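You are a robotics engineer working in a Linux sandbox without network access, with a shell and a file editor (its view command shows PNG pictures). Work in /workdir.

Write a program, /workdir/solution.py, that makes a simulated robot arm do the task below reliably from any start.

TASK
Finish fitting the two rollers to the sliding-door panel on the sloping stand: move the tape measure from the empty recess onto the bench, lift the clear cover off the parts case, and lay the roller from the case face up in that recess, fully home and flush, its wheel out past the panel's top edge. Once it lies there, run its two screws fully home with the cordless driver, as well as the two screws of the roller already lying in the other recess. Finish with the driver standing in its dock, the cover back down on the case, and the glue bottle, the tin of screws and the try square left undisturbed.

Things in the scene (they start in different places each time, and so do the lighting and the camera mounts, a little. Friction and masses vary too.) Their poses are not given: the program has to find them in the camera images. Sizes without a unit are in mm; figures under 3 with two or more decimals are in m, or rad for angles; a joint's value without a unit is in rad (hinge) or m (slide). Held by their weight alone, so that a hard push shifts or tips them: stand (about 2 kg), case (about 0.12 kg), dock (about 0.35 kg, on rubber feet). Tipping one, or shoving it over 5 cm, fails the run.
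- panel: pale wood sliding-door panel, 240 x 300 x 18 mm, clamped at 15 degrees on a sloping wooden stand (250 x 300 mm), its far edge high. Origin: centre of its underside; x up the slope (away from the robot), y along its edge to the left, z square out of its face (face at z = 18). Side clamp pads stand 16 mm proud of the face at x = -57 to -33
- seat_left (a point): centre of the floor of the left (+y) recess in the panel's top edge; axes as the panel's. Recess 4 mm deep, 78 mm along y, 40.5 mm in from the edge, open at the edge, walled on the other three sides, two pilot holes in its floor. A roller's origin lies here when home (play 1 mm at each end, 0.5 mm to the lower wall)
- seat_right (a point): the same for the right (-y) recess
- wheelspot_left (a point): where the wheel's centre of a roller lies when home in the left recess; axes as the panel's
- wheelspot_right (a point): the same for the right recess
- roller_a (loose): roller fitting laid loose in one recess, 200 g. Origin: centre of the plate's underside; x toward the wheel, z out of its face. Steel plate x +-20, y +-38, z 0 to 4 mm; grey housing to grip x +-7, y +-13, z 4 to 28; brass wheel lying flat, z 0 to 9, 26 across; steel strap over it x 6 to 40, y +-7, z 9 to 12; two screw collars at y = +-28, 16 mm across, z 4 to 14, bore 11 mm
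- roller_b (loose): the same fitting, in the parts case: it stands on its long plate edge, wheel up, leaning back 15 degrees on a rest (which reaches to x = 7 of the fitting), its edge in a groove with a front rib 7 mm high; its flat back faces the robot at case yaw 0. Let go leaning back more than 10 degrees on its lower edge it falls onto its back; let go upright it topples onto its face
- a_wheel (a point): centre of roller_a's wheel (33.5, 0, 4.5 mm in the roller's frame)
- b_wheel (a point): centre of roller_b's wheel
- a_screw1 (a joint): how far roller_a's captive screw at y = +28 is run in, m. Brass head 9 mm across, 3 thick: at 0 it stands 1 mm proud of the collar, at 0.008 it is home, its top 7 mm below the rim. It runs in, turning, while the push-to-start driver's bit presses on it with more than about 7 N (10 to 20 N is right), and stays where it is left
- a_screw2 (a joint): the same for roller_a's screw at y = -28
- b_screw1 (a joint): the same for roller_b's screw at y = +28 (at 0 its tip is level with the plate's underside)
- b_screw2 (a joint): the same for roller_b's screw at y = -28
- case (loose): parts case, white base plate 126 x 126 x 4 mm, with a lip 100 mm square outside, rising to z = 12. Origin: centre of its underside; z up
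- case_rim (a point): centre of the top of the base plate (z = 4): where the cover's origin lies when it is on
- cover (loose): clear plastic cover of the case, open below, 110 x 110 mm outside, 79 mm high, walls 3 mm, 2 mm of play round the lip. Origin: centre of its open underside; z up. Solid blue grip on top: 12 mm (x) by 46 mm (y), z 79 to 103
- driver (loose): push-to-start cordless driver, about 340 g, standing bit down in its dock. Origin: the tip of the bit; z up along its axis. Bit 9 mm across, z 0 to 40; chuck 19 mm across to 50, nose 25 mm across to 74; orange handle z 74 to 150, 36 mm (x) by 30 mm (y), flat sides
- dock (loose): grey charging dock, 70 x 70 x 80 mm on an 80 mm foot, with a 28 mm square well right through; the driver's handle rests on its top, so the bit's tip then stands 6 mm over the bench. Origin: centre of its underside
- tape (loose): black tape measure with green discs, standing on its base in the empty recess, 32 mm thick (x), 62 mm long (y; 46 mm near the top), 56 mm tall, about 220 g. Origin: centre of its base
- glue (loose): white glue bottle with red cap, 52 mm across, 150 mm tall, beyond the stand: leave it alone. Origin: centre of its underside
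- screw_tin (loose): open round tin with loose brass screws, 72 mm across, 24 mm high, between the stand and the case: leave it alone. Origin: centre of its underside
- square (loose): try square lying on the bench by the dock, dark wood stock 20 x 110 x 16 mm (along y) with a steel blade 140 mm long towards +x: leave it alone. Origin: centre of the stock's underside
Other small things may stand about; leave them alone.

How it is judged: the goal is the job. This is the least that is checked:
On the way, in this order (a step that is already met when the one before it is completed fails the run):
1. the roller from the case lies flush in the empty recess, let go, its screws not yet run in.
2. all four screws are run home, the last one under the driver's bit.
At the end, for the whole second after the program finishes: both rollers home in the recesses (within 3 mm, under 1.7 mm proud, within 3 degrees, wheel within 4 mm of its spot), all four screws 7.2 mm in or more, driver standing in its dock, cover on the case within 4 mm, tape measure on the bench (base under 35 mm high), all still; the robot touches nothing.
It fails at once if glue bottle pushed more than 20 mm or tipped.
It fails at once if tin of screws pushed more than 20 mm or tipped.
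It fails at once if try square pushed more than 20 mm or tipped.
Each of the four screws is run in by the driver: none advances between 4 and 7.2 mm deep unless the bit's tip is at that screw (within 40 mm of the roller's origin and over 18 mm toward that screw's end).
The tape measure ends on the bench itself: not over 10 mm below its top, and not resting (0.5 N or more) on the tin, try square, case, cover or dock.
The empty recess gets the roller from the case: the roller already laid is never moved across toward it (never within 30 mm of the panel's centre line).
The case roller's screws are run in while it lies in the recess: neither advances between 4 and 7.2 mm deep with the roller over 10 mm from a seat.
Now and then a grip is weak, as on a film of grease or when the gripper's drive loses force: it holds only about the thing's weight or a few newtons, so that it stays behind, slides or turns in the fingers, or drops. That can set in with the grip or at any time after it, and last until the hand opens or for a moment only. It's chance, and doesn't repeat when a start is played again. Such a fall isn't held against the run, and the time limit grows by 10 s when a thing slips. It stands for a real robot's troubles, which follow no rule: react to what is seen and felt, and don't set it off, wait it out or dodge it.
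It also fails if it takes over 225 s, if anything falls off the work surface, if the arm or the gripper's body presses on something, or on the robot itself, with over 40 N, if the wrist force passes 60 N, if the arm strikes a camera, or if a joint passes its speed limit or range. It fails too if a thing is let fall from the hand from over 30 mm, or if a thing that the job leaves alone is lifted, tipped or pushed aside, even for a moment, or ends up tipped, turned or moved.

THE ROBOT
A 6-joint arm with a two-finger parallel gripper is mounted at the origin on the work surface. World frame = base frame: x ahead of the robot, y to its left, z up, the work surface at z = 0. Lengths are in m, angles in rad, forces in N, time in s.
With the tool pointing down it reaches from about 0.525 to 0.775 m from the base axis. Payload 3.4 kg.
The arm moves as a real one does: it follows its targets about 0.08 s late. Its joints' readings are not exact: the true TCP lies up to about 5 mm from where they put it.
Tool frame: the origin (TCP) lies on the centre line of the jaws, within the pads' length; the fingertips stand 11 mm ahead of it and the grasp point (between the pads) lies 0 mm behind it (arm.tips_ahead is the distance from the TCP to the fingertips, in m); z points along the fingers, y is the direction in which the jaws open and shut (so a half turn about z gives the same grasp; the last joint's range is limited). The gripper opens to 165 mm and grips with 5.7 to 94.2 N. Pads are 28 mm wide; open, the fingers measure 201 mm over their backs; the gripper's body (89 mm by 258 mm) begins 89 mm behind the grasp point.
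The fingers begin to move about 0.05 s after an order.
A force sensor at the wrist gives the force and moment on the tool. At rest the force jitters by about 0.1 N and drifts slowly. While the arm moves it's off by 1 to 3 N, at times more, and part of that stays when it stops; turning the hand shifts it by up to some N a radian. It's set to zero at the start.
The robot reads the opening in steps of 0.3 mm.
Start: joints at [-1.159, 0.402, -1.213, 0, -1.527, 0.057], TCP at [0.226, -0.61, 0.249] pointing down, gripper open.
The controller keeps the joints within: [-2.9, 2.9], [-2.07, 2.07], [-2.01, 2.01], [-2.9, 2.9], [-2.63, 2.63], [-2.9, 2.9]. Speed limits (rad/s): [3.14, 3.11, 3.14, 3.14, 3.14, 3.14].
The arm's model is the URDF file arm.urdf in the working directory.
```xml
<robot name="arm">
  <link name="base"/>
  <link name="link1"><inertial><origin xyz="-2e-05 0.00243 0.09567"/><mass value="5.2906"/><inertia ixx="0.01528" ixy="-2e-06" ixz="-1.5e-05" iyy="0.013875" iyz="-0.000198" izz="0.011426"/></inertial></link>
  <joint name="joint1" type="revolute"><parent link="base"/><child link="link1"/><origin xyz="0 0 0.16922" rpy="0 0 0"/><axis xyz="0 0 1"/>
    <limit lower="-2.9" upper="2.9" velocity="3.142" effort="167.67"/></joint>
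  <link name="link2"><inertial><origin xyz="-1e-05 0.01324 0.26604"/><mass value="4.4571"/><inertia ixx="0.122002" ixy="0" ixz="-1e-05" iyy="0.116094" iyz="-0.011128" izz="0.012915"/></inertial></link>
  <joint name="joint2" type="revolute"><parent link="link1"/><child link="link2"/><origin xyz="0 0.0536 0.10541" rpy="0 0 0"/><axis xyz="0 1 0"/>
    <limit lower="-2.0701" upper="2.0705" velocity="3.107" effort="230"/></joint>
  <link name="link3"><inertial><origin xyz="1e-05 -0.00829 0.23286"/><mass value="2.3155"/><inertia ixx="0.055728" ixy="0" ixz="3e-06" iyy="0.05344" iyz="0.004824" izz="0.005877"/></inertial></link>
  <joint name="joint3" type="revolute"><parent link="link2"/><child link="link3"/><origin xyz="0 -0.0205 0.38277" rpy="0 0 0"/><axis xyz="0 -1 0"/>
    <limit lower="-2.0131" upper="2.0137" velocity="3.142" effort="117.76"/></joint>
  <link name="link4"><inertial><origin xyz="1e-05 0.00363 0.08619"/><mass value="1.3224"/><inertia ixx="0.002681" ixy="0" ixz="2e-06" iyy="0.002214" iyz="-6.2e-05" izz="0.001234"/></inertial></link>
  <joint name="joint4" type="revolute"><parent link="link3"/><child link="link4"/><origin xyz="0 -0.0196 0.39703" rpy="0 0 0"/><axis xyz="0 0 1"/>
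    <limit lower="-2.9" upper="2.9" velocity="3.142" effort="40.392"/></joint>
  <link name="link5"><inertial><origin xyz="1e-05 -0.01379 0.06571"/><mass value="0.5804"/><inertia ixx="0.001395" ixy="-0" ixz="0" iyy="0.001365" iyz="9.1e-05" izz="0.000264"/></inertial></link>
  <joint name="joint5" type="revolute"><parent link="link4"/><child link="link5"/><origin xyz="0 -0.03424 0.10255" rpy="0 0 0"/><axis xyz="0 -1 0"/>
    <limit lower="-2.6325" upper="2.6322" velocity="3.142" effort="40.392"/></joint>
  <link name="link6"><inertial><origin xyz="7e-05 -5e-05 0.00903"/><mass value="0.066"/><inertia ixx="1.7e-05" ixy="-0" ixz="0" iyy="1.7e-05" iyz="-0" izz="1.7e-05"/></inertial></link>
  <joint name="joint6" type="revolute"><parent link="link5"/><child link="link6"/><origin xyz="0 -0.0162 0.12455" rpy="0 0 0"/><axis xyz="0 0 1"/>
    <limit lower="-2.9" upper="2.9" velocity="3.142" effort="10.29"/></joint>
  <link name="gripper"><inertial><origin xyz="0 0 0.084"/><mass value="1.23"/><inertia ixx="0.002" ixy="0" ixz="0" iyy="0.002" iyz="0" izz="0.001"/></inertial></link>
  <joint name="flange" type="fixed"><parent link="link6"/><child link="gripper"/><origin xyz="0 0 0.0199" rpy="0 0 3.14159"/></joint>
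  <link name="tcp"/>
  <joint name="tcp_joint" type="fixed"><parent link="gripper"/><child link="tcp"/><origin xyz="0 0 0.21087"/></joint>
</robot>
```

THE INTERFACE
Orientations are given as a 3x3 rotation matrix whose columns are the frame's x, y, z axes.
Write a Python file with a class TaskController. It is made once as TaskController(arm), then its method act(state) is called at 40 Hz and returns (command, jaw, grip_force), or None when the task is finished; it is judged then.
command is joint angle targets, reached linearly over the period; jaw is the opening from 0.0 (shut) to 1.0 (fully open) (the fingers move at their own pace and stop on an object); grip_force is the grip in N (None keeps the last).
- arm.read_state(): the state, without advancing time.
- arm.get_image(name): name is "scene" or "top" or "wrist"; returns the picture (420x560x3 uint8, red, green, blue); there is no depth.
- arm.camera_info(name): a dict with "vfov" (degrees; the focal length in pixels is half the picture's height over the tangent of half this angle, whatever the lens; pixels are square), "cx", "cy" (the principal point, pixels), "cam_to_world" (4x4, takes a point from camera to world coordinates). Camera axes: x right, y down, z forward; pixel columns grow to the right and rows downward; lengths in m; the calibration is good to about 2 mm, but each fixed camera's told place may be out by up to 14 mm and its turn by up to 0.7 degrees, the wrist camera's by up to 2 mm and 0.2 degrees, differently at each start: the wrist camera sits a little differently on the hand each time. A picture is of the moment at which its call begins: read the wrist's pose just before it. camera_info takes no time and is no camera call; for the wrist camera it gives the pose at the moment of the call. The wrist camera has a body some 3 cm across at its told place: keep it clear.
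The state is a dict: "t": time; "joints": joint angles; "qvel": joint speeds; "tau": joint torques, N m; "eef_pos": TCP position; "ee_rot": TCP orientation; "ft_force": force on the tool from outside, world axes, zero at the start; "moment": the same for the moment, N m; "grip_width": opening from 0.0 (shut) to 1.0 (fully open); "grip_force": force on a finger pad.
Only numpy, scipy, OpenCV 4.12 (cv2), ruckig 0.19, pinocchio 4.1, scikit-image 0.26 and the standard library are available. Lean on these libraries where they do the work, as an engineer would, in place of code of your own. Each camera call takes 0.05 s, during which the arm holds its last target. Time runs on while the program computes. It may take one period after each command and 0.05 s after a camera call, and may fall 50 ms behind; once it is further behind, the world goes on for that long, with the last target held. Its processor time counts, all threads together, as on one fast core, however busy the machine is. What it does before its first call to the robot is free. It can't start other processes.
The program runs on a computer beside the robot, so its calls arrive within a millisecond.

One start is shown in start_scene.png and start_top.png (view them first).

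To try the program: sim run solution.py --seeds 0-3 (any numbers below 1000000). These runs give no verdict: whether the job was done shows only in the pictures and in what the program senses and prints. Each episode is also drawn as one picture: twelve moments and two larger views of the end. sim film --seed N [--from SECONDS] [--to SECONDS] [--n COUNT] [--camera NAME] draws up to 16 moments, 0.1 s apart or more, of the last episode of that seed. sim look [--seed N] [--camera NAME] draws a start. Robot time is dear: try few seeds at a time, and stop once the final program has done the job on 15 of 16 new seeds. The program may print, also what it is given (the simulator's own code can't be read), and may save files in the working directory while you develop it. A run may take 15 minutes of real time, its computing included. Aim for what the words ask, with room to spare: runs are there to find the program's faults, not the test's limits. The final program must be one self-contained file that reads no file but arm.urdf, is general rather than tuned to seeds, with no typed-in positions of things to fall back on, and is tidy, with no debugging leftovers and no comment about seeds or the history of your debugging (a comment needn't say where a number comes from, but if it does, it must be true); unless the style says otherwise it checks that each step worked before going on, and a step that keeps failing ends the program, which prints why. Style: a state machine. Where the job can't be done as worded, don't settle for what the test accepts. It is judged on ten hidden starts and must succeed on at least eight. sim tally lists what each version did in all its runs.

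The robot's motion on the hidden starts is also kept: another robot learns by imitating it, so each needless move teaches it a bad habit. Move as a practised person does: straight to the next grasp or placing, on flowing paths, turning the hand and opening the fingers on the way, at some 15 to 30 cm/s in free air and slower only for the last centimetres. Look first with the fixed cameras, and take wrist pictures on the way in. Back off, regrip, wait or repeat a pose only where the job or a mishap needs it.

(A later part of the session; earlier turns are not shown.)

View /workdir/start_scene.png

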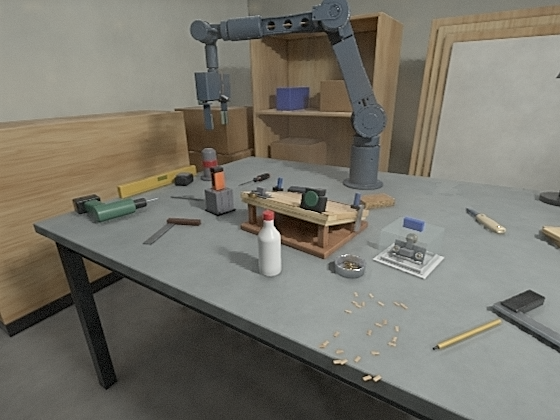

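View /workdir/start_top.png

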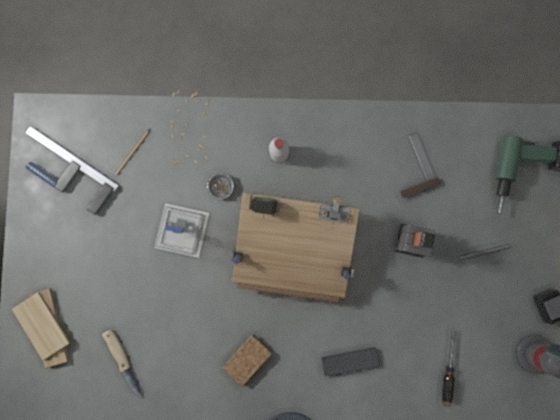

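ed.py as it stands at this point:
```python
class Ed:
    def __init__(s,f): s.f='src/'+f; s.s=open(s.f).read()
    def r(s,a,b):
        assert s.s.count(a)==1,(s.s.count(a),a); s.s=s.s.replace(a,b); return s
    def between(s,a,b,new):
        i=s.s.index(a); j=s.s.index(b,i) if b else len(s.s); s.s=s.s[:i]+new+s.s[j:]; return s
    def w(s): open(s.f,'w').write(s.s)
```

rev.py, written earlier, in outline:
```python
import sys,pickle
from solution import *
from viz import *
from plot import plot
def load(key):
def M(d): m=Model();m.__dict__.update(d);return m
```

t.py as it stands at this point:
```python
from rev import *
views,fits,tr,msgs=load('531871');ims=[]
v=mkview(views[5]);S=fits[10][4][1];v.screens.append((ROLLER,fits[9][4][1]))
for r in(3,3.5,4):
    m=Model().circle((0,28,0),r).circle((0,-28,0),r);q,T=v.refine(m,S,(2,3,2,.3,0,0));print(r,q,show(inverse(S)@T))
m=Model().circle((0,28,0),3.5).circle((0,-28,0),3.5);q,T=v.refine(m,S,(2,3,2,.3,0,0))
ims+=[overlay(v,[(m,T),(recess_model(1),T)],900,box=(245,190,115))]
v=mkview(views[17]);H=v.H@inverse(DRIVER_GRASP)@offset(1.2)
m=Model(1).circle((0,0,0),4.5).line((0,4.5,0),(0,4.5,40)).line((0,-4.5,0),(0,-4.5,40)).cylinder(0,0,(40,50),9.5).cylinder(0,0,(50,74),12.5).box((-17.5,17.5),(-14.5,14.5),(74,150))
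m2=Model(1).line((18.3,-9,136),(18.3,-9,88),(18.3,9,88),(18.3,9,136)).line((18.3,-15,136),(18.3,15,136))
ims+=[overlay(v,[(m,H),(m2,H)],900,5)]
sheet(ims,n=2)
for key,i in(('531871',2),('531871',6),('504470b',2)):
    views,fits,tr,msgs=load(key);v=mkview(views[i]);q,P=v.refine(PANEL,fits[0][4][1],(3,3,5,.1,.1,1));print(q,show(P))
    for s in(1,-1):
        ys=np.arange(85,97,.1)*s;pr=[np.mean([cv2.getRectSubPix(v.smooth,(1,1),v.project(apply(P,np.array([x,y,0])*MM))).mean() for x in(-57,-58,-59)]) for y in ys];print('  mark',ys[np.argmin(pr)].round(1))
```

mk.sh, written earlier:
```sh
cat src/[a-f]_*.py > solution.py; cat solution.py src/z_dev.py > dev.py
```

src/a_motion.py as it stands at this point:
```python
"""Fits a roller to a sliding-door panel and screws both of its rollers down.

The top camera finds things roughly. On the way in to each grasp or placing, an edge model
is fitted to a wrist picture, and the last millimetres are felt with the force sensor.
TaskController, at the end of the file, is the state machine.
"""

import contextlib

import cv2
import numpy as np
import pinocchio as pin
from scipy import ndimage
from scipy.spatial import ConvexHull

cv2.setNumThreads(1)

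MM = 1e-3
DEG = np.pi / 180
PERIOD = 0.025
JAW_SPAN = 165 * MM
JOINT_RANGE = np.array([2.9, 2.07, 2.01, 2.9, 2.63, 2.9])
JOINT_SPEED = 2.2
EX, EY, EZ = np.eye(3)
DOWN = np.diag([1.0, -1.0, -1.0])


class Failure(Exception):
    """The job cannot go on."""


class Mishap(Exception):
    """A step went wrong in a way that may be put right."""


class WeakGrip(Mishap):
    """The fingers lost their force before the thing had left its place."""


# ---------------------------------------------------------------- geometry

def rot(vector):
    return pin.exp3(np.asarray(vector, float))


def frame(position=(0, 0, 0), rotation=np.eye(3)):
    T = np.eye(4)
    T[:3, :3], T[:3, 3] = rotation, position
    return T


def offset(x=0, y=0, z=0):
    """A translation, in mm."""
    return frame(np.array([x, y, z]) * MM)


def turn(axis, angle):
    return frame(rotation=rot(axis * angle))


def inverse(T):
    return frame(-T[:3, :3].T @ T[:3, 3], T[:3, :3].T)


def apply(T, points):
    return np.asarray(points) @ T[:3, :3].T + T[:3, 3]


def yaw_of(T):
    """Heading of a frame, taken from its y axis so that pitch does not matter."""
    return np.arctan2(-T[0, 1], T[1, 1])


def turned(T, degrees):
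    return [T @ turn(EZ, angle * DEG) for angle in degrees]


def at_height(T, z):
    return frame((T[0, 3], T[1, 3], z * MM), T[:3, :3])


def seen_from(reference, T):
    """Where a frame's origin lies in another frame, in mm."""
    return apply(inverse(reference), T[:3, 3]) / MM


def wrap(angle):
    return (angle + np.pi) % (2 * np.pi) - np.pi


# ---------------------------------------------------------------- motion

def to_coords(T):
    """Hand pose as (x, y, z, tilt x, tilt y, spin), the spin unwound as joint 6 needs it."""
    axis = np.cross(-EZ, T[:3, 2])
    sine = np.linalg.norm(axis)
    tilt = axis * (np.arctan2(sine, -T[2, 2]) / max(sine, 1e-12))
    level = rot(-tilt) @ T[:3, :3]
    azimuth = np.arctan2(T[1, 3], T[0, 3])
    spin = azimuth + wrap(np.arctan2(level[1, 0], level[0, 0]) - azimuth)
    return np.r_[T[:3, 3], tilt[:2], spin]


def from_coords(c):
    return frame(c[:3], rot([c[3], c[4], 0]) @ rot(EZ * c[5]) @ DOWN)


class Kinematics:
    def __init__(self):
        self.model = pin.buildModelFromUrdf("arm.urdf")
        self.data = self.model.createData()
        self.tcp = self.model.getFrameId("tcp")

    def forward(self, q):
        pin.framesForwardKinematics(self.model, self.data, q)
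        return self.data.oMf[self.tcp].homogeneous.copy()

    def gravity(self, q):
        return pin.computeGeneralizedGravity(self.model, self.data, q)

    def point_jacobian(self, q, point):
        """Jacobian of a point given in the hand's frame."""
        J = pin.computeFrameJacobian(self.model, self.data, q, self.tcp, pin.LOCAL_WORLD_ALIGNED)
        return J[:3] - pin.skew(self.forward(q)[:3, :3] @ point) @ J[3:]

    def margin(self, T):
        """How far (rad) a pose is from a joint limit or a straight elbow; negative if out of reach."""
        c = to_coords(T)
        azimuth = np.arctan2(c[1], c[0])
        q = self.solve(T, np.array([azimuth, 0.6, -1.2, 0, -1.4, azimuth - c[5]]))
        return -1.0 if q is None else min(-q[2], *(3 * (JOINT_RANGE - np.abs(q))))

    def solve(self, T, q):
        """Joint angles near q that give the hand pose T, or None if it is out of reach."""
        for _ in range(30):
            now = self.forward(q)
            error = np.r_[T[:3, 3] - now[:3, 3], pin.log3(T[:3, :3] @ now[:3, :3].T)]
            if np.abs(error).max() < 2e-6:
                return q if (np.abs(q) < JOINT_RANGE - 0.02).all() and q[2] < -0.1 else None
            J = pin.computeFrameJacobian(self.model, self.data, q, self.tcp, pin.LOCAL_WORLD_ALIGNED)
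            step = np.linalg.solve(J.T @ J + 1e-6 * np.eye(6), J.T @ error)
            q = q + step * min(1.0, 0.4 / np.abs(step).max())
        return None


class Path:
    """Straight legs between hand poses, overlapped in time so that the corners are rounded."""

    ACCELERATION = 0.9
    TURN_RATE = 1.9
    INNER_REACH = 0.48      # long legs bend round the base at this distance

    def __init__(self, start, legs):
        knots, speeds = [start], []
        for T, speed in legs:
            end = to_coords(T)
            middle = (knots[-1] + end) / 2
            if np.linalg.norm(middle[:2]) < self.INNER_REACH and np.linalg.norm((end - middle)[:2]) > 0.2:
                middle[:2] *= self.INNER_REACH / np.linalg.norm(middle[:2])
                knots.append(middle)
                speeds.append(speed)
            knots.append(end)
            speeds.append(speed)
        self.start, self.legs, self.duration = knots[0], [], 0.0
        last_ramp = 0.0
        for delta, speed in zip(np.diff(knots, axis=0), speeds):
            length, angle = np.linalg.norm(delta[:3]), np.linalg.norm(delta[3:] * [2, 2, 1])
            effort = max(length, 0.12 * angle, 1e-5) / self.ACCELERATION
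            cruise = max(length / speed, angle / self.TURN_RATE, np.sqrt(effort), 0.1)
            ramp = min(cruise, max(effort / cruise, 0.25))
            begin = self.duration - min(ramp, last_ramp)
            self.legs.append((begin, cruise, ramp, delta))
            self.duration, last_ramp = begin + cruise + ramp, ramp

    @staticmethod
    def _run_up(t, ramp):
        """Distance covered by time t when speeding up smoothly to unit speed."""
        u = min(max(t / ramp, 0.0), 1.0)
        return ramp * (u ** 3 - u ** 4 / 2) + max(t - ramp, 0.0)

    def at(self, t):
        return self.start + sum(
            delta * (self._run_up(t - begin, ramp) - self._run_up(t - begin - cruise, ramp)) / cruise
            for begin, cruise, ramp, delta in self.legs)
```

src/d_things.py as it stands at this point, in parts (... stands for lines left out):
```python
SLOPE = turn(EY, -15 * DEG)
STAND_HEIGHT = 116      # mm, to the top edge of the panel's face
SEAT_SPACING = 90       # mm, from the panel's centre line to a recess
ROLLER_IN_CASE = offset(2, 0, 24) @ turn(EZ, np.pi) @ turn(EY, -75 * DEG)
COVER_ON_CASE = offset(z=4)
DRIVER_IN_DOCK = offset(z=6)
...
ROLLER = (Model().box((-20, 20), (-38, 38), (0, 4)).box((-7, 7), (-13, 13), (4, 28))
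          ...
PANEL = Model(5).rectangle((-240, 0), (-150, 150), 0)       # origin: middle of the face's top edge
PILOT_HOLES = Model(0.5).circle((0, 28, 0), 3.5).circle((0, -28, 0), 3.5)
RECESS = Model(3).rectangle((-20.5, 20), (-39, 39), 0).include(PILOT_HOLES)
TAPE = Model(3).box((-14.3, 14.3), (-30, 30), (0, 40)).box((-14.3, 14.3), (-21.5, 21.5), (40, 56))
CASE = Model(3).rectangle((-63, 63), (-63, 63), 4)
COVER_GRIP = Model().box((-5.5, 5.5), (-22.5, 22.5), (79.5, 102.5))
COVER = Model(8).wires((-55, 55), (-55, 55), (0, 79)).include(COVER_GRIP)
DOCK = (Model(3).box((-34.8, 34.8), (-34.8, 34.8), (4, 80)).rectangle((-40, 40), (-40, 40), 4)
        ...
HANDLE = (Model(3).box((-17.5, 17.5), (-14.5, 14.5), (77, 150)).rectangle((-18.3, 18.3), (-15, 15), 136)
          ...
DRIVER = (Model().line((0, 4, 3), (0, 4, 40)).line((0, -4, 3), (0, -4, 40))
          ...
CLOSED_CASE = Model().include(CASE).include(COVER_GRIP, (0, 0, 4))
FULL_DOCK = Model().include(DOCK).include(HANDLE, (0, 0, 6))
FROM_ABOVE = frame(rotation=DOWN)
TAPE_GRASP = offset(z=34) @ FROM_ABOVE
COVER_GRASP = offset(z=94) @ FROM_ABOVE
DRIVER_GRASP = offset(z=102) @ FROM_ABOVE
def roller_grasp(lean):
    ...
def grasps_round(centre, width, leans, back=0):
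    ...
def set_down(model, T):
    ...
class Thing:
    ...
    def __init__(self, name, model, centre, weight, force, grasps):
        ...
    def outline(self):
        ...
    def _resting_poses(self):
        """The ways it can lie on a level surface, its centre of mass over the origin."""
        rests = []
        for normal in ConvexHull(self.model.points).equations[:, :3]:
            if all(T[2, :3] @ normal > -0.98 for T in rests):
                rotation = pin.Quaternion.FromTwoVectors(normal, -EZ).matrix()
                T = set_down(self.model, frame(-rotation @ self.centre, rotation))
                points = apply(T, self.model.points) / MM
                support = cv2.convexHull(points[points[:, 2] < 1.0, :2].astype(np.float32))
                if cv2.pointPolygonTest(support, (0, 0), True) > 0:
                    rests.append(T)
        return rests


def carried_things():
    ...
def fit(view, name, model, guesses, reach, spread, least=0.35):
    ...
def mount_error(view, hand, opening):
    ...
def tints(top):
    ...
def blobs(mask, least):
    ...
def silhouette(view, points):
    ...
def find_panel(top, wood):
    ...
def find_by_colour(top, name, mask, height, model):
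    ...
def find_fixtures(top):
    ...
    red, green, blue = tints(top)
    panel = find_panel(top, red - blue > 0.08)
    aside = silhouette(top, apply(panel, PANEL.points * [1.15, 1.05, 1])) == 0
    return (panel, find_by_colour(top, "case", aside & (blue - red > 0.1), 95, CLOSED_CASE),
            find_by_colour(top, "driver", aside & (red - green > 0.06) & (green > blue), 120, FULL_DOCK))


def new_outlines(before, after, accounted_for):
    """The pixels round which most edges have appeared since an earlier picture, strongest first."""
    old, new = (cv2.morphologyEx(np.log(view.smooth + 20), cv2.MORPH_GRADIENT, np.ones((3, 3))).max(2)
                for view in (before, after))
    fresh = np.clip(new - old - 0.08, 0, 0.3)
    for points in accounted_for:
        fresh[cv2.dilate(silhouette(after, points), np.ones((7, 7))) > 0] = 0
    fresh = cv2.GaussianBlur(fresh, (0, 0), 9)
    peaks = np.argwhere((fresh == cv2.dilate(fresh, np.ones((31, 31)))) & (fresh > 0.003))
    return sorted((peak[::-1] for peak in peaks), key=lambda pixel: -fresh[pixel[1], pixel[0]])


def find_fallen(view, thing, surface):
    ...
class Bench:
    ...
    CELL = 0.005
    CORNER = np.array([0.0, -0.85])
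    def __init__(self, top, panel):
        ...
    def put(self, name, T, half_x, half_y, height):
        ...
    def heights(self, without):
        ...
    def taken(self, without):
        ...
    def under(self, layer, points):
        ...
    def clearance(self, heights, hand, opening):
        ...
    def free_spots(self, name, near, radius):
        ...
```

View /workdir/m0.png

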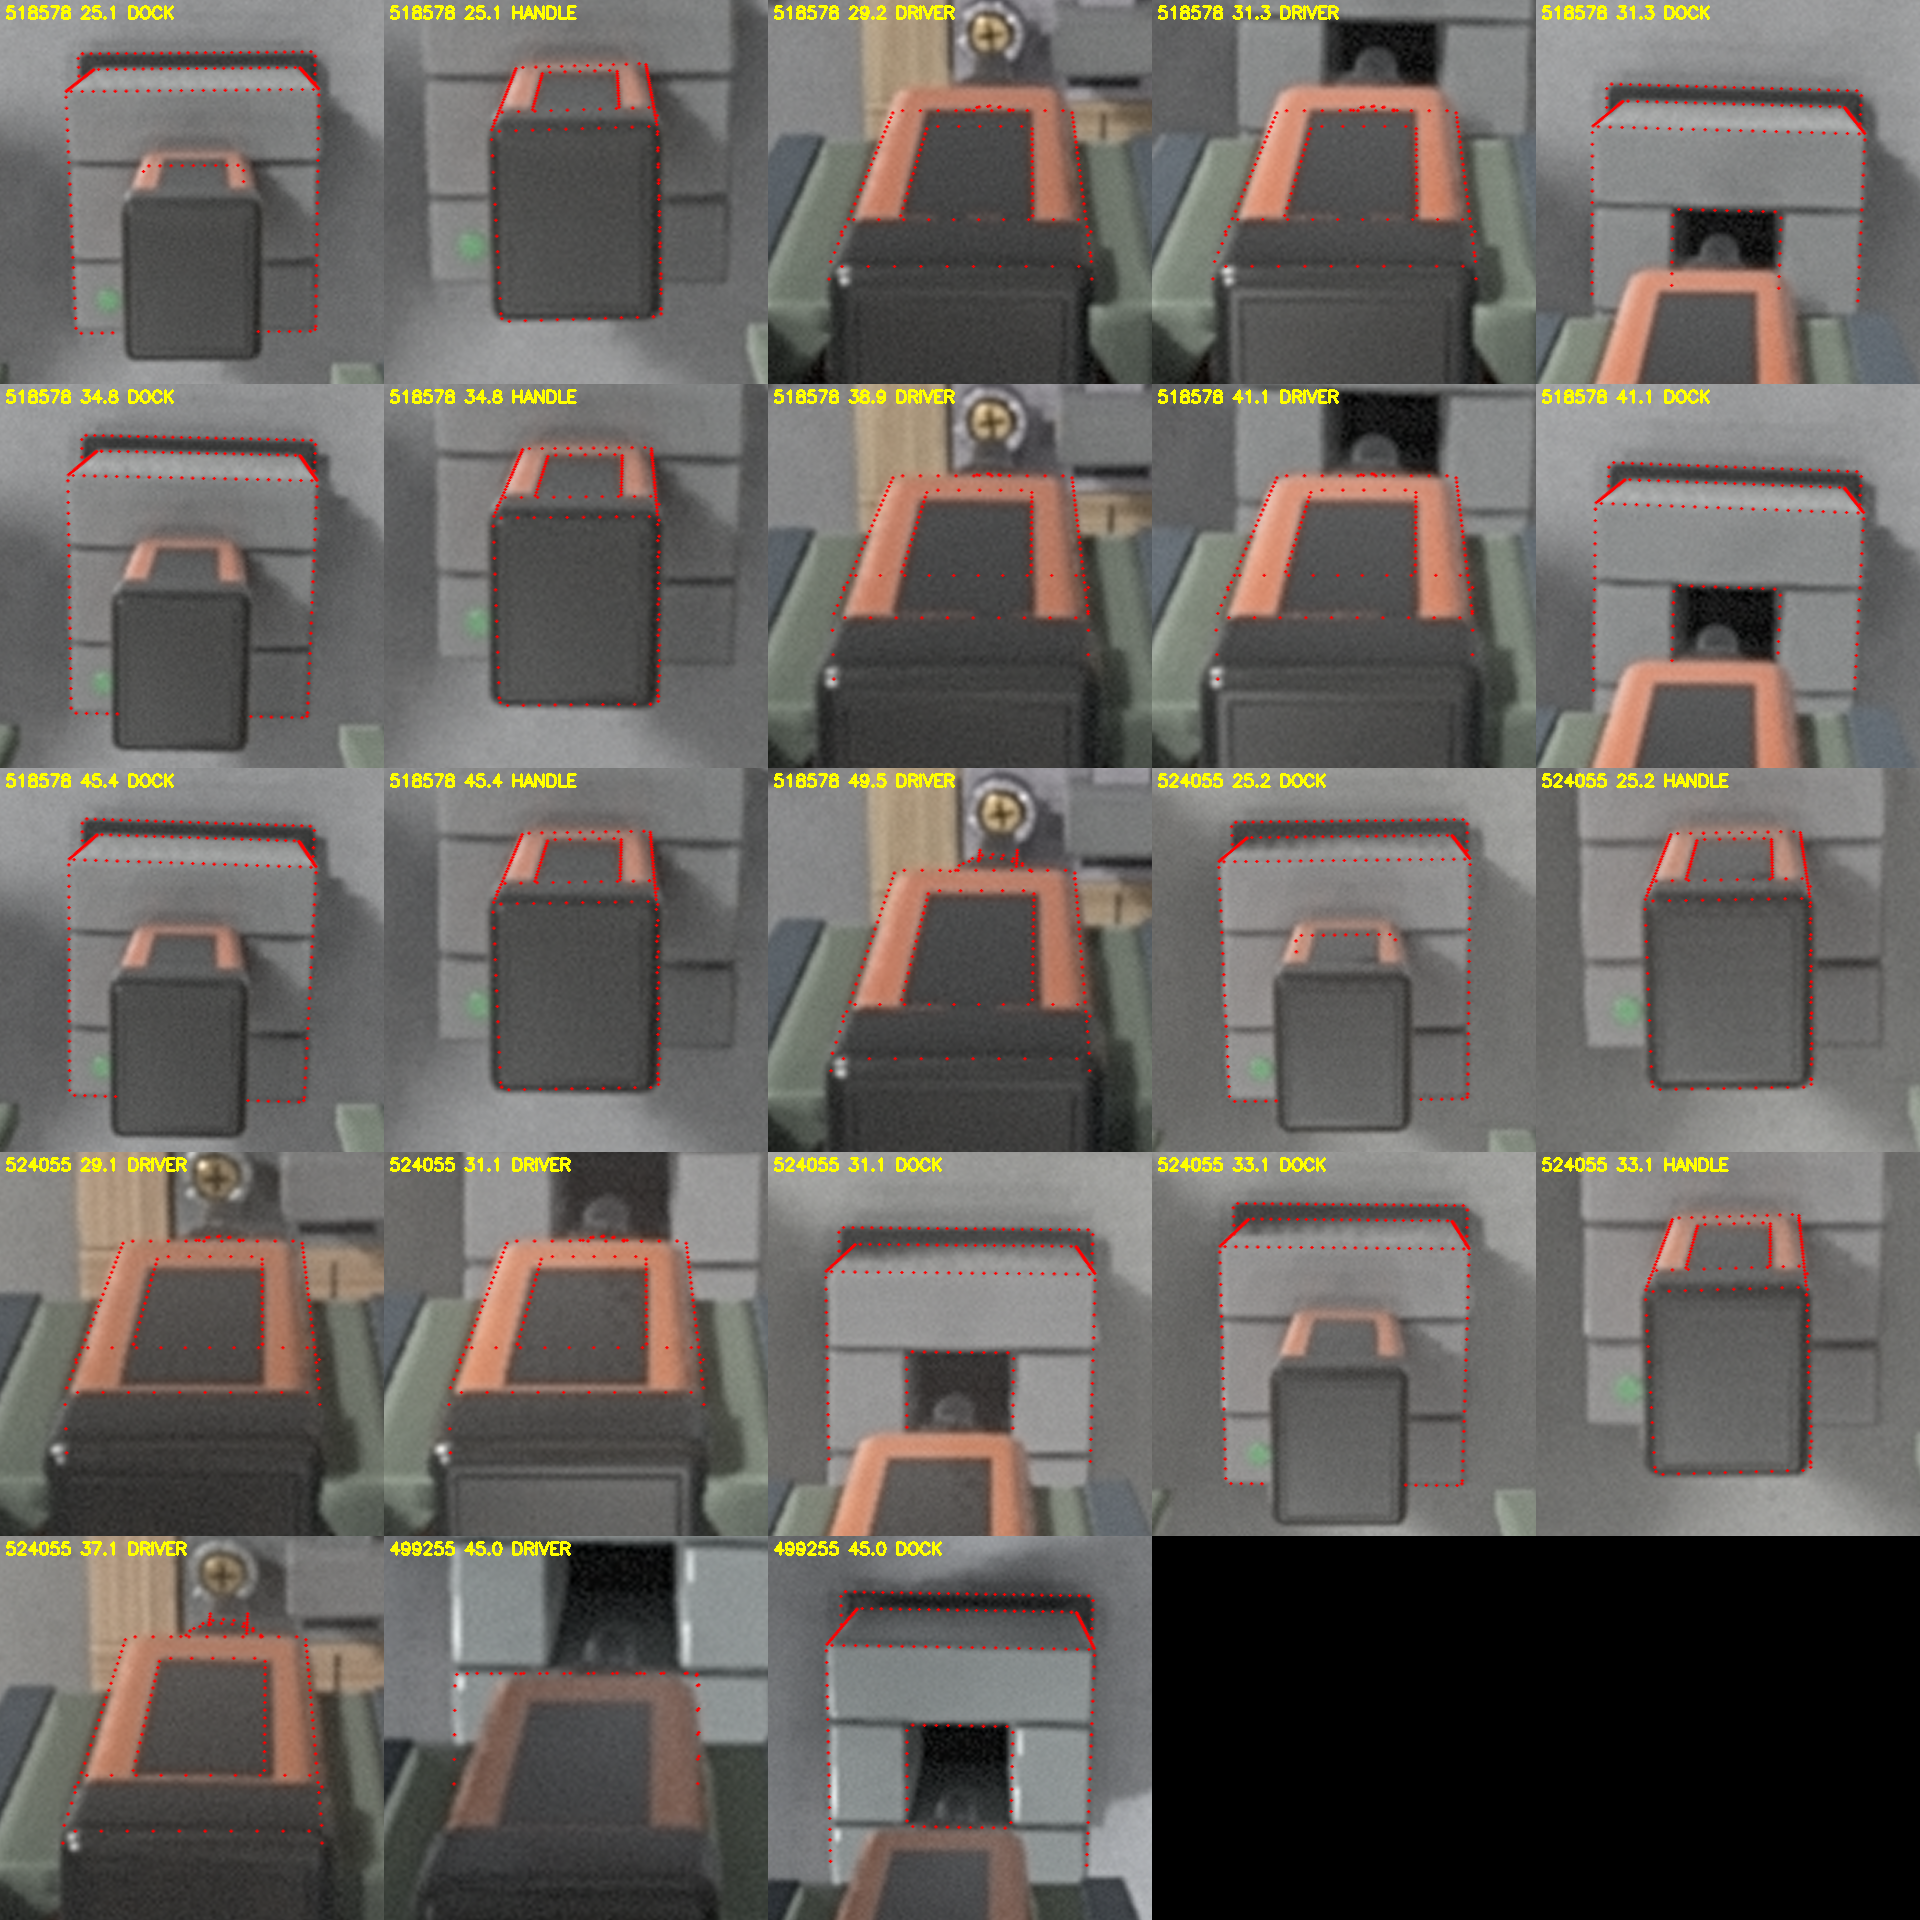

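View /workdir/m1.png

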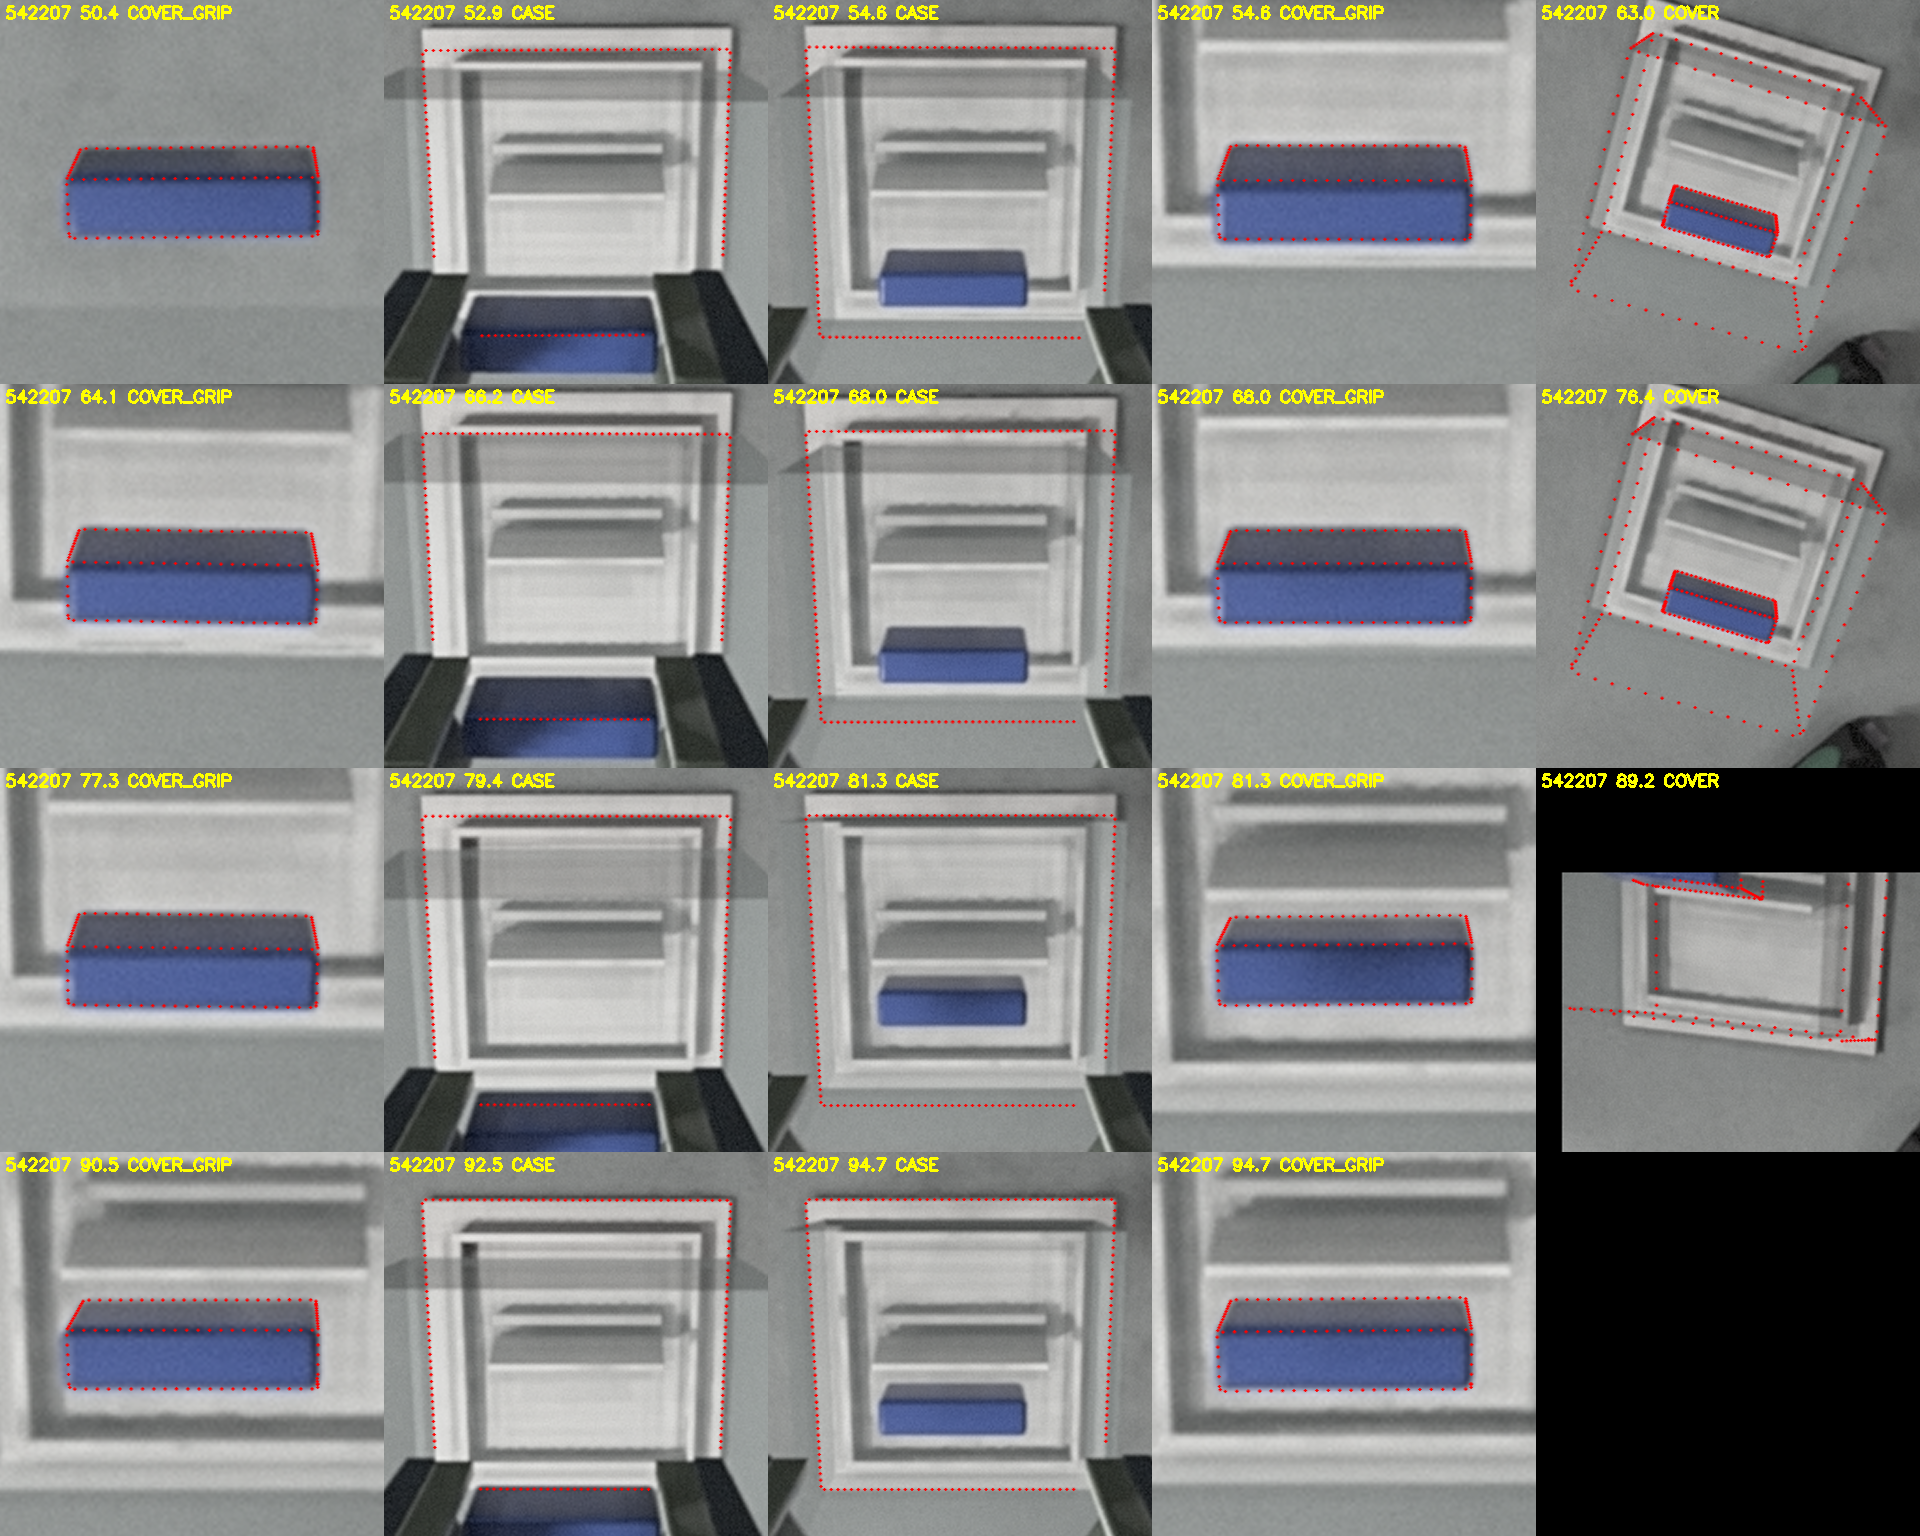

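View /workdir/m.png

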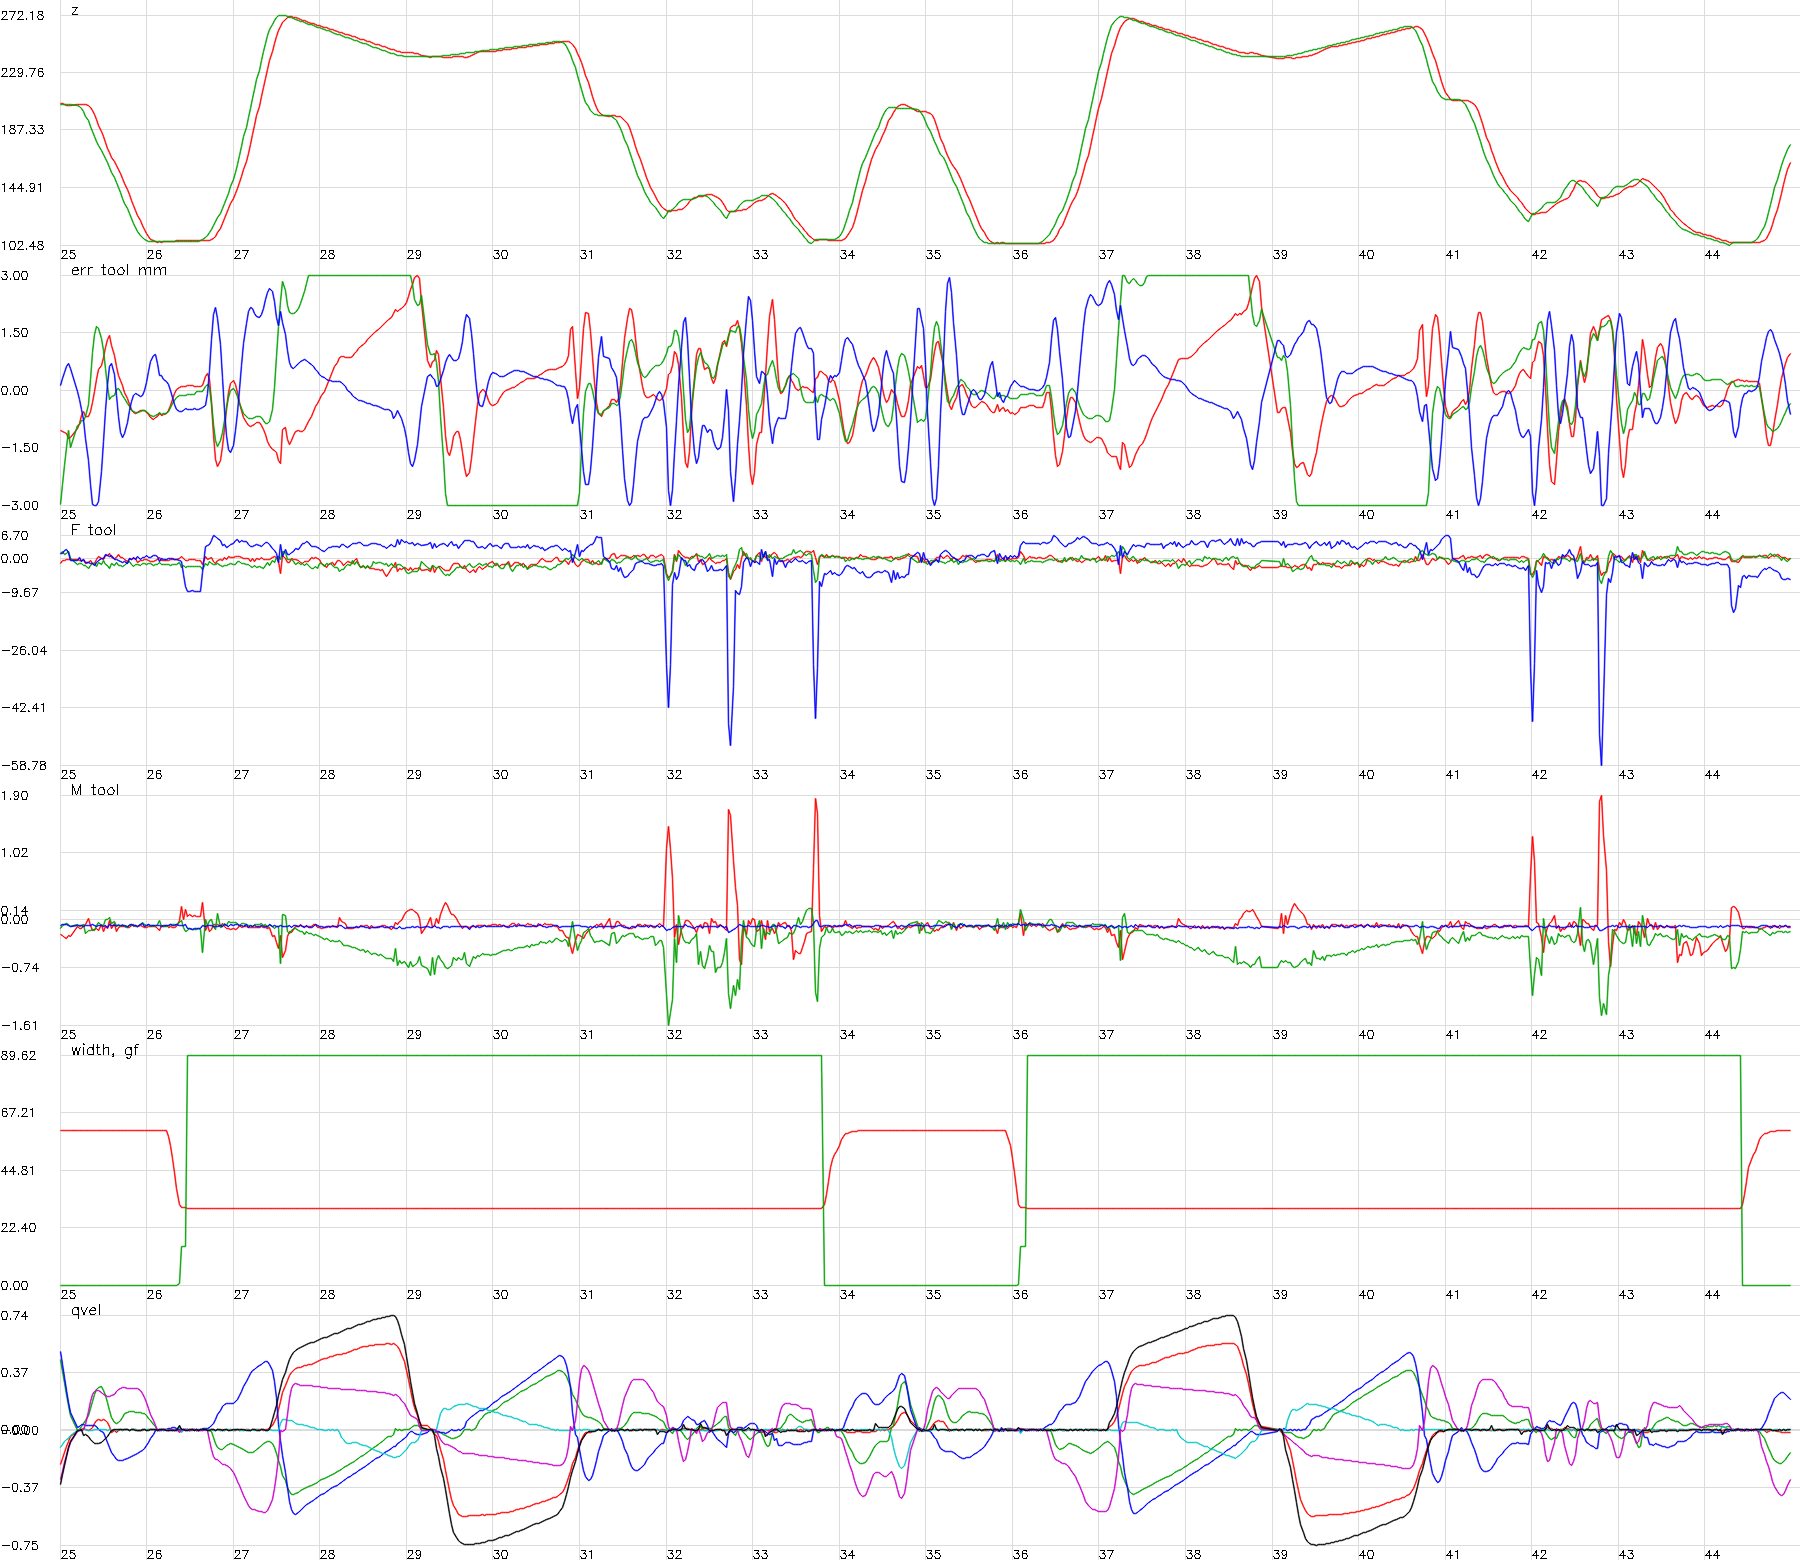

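```bash
cd /workdir; python3 - <<'E'
from ed import Ed
Ed('a_motion.py').r("from scipy import ndimage","from scipy import ndimage, optimize").w()
e=Ed('d_things.py')
e.r('''        rests = []
        for normal in ConvexHull(self.model.points).equations[:, :3]:
''','''        rests, hull = [], ConvexHull(self.model.points)
        a, b, c = hull.points[hull.simplices.T]
        for normal in hull.equations[np.argsort(-np.linalg.norm(np.cross(b - a, c - a), axis=1)), :3]:
''')
e.r("def new_outlines",'''def driver_between_fingers(view, hand, held):
    """The driver's pose in the hand, from the orange arch on its handle, and whether it has slipped."""
    red, green, blue = cv2.split(view.smooth)
    orange = np.clip(((red - green) / (red + green + blue + 15) - 0.02) / 0.06, 0, 1)
    arch = [(14, 135), (14, 75.5), (-14, 75.5), (-14, 135), (-8, 135), (-8, 90), (8, 90), (8, 135), (14, 135)]
    edge = Model(1.5).line(*[(18, y, z) for y, z in arch])
    inward = np.cross(edge.tangents, EX) * [0, 1.2, 4] * MM
    weights = 1 + 2 * np.abs(edge.tangents[:, 1])
    probes = apply(held, np.array([edge.points + inward, edge.points - inward]))

    def moved(x, z, pitch):
        return offset(x, 0, z) @ turn(EY, pitch * DEG)

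    def contrast(change):
        seen = cv2.remap(orange, view.project(apply(hand @ moved(*change), probes)).astype(np.float32), None,
                         cv2.INTER_LINEAR)
        return np.average(seen[0] - seen[1], weights=weights)

    shifts = np.arange(-2.5, 2.6, 0.25)
    contrasts = np.array([contrast((x, 0, 0)) for x in shifts])
    firm = np.average(shifts, weights=np.exp(30 * contrasts))
    if contrasts.max() > 9.7:
        return moved(firm, 0, 0) @ held, False
    starts = sorted(itertools.product((-4, 0, 4), range(-24, 45, 4), range(-16, 17, 4)), key=contrast)[-3:]
    best = max((optimize.minimize(lambda change: -contrast(change), start, method="Nelder-Mead", options={
        "initial_simplex": start + 2 * np.eye(4, 3), "xatol": 0.1, "fatol": 0.002}).x for start in starts), key=contrast)
    return firm,contrasts.max(),best,contrast(best)


def new_outlines''').w()
Ed('a_motion.py').r("import contextlib\n","import contextlib\nimport itertools\n").w()
E
sh mk.sh; cat > t.py <<'E'
from rev import *
import time
for key in '535012 507167 518578 542207 499255 540400 524055 546037'.split():
    views,fits,tr,msgs=load(key);print(key,'case z',[round(f[4][1][2,3]*1e3,1) for f in fits if f[1] in('CASE','DOCK')][:3])
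    I=sorted({f[0] for f in fits if f[1]=='DRIVER'})
    for i in I[:1]+I[-3:]:
        v=mkview(views[i]);t=time.time();r=driver_between_fingers(v,v.H,inverse(DRIVER_GRASP));print('  ',i,*[np.round(x,2) for x in r],round(time.time()-t,2),[round(driver_between_fingers(v,v.H,T@inverse(DRIVER_GRASP))[1],2) for T in(offset(z=6),offset(z=-10),turn(EY,.05))])
    g=lambda n:np.array([s[n] for s in tr]);T=g('t');i=[f[0] for f in fits if f[1]=='RECESS'][0];t0=views[i][4]['t'];m=(T>t0)&(T<t0+1.3)
    print(((g('ft_force')-g('tare'))[m]@SLOPE[:3,2]).round(1).tolist())
E
python3 t.py | sed 's/np.float64//g'
```

```text
535012 case z [(-1.5), (0.8), (-3.4)]
   8 -0.55 0.76 [-0.28 -0.53 -0.27] 0.77 0.26 [(0.7), (0.67), (0.63)]
   10 -0.62 0.73 [-0.39 -0.41 -0.07] 0.73 0.22 [(0.67), (0.64), (0.62)]
   11 -0.56 0.78 [-0.41 -0.24 -0.16] 0.78 0.25 [(0.72), (0.69), (0.64)]
   12 -0.63 0.84 [-0.75  0.51  0.43] 0.84 0.26 [(0.78), (0.73), (0.74)]
[1.7, 2.7, 1.0, 1.8, 1.0, 1.9, 2.7, 2.7, 2.0, 1.6, 1.6, 1.6, 0.8, 1.1, 0.2, 0.2, -0.0, 0.4, 1.5, 0.4, 1.0, 1.3, 0.8, 1.9, 0.9, 1.4, 0.9, 1.3, 1.3, 1.1, 0.8, 0.8, 0.9, 0.7, 1.0, 1.1, 1.2, 1.1, 1.2, 0.9, 2.9, 6.7, 7.4, 6.4, 6.6, 6.4, 6.5, 6.3, 6.5]
507167 case z [(-3.6), (-0.9), (-3.4)]
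   8 0.12 0.64 [ 2.9  -8.38 -1.75] 0.74 0.24 [(0.59), (0.64), (0.48)]
   10 -0.06 0.72 [ 2.37 -7.16 -1.1 ] 0.78 0.25 [(0.68), (0.7), (0.58)]
   11 -0.07 0.74 [ 2.21 -6.63 -1.1 ] 0.8 0.26 [(0.7), (0.72), (0.59)]
   12 -0.07 0.77 [ 2.06 -5.92 -1.49] 0.86 0.26 [(0.72), (0.76), (0.6)]
[0.8, 1.2, 0.6, 1.0, 0.6, 1.2, 1.5, 1.1, 1.3, 0.9, 1.5, 1.0, 0.3, -0.4, -1.2, -0.8, -1.3, -0.3, 1.6, -0.4, 0.5, 1.0, -0.2, 0.7, 0.9, 1.1, 0.8, 0.6, 0.5, 0.4, 0.5, 0.5, 0.4, 0.6, 0.6, 0.7, 0.7, 0.8, 3.9, 6.7, 8.7, 7.6, 7.8, 7.7, 7.6, 6.2, 4.1, 3.4, 3.5]
518578 case z [(-2.4), (-0.2), (-3.0)]
   8 -0.22 0.75 [-1.33  3.47  0.93] 0.79 0.24 [(0.74), (0.62), (0.71)]
   16 -0.17 0.72 [-0.07 -0.22  1.48] 0.75 0.24 [(0.65), (0.62), (0.71)]
   17 -0.12 0.74 [-0.15 -0.01  1.33] 0.78 0.26 [(0.67), (0.62), (0.74)]
   18 -0.02 0.85 [-0.29  0.46  0.63] 0.87 0.26 [(0.78), (0.7), (0.81)]
[0.9, 1.7, 0.6, 0.5, 0.2, 0.6, 1.1, 1.4, 1.2, 0.6, 0.4, 0.3, 0.4, -0.3, -0.7, -0.7, -0.9, 0.9, 1.0, 0.4, 1.0, 0.5, 0.4, 1.4, 1.1, 1.3, 1.2, 0.5, 1.2, 0.8, 0.4, 0.4, 0.8, 0.9, 0.8, 0.6, 0.5, 0.6, 0.8, 0.3, 0.5, 4.5, 10.6, 11.9, 9.7, 8.1, 5.8, 4.1, 4.2, 4.1]
542207 case z [(-1.3), (1.0), (-0.3)]
   8 -0.58 0.58 [-0.39 -0.24 -0.93] 0.59 0.22 [(0.57), (0.52), (0.45)]
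   10 -0.63 0.71 [-1.6   3.15 -0.17] 0.73 0.25 [(0.71), (0.62), (0.6)]
   11 -0.56 0.73 [-0.95  1.38 -0.04] 0.73 0.27 [(0.71), (0.66), (0.61)]
   12 -0.9 0.81 [-1.78  3.07 -0.58] 0.83 0.23 [(0.81), (0.65), (0.65)]
[1.0, 0.7, 0.0, 0.2, 2.4, 1.1, 1.3, 0.7, 0.3, -0.1, 0.4, 0.5, 0.4, 0.3, -0.4, 0.6, 2.0, -1.9, 1.3, -1.2, -0.3, 1.1, -0.6, 0.9, 0.4, -0.0, 0.6, 0.5, -0.0, -0.3, -0.5, -0.6, -0.0, 0.1, 0.2, 0.4, 0.3, 0.4, 0.4, 0.5, 0.6, 0.2, 4.9, 7.8, 6.2, 6.1, 4.2, 3.0, 2.3]
499255 case z [(-1.5), (0.8), (-0.5)]
   8 0.63 0.57 [ 1.64 -3.3  -1.73] 0.6 0.27 [(0.54), (0.44), (0.44)]
   11 0.61 0.66 [ 1.14 -1.43 -0.89] 0.67 0.28 [(0.61), (0.49), (0.51)]
   12 0.26 0.71 [-0.77  3.56 -1.21] 0.76 0.25 [(0.72), (0.53), (0.56)]
   13 0.24 0.71 [-0.44  2.55 -1.29] 0.75 0.23 [(0.71), (0.56), (0.56)]
[0.8, 1.1, -0.4, 0.5, -0.3, 0.7, 0.9, 1.8, 1.6, 0.7, 0.8, 0.2, -0.0, 0.3, -0.5, -0.6, -0.6, -0.9, -0.1, 0.7, -0.2, 0.3, 0.6, 0.1, 0.5, -0.1, 0.4, 0.3, 0.3, 0.5, 0.4, 0.6, 0.7, 0.5, 0.4, 0.2, 0.2, 2.7, 5.4, 6.5, 5.5, 6.0, 5.9, 6.0, 5.8, 5.7, 3.7, 1.7, 2.4]
540400 case z [(-1.4), (1.0), (-0.1)]
   8 0.18 0.78 [ 0.47 -0.88 -0.87] 0.79 0.27 [(0.72), (0.63), (0.61)]
   10 0.24 0.78 [ 0.48 -0.51 -0.54] 0.78 0.23 [(0.73), (0.6), (0.62)]
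   11 0.07 0.8 [ 0.35 -0.69 -0.8 ] 0.81 0.26 [(0.75), (0.66), (0.63)]
   12 -0.05 0.82 [-1.13  3.89 -0.74] 0.85 0.23 [(0.84), (0.61), (0.66)]
[2.5, 2.6, 0.3, 2.3, 1.6, 1.6, 1.8, 1.3, 1.4, 2.2, 0.8, 1.2, 1.0, 0.7, 1.3, 1.7, 4.2, -1.7, 1.7, 0.9, -0.0, 2.4, 1.0, 1.7, 0.8, 1.8, 1.0, 0.7, 1.8, 0.9, 1.0, -0.1, 0.2, 0.2, 0.1, 0.2, 0.7, 0.1, -0.2, 0.1, -0.1, 0.7, 0.4, 0.4, 0.3, 0.2, 0.2, 0.5, 0.4, 0.5]
524055 case z [(-1.9), (0.6), (-2.5)]
   8 -0.52 0.73 [ 0.09 -1.88  1.25] 0.75 0.24 [(0.63), (0.69), (0.71)]
   13 -0.57 0.64 [ 0.08 -2.13  1.44] 0.67 0.28 [(0.54), (0.61), (0.64)]
   14 -0.44 0.65 [-0.02 -2.05  1.63] 0.7 0.27 [(0.54), (0.62), (0.68)]
   15 -0.45 0.8 [-0.27 -0.79  1.33] 0.83 0.17 [(0.69), (0.72), (0.79)]
[0.8, 1.2, 0.8, 0.7, 0.4, 1.3, 1.8, 1.7, 1.5, 1.3, 0.8, 0.2, -0.1, -0.5, -0.8, -0.2, -0.1, 1.6, 1.4, 0.5, 1.5, 1.0, 1.6, 1.4, 0.6, 1.1, 1.4, 0.7, 0.1, 0.6, 0.4, 0.7, 1.0, 1.2, 1.3, 1.2, 1.0, 1.0, 0.8, 0.5, 0.7, 1.0, 0.7, 0.6, 8.0, 9.3, 5.8, 3.9, 2.9]
546037 case z [(-2.6), (-0.2), (-2.4)]
   8 -0.59 0.68 [ 2.51 -8.76 -1.54] 0.8 0.23 [(0.63), (0.77), (0.54)]
   11 -0.56 0.75 [ 2.11 -7.67 -0.9 ] 0.83 0.32 [(0.7), (0.8), (0.63)]
   12 -0.62 0.77 [ 1.86 -6.84 -1.12] 0.84 0.25 [(0.72), (0.82), (0.64)]
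   13 -0.59 0.79 [ 1.58 -6.56 -1.09] 0.87 0.25 [(0.71), (0.84), (0.68)]
[1.5, 2.1, 0.8, 1.5, 0.9, 2.0, 1.7, 2.2, 1.5, 1.3, 0.8, 0.2, -0.7, -0.8, -1.2, -1.0, -0.8, -0.3, 1.3, 1.1, 0.1, 1.2, 1.0, 0.7, 1.2, 1.4, 1.6, 1.6, 0.8, 0.6, 0.8, 0.8, 0.9, 0.8, 0.8, 1.0, 0.8, 0.9, 0.6, 5.0, 7.3, 5.7, 6.0, 5.8, 6.1, 5.8, 4.1, 3.7, 3.8]
```

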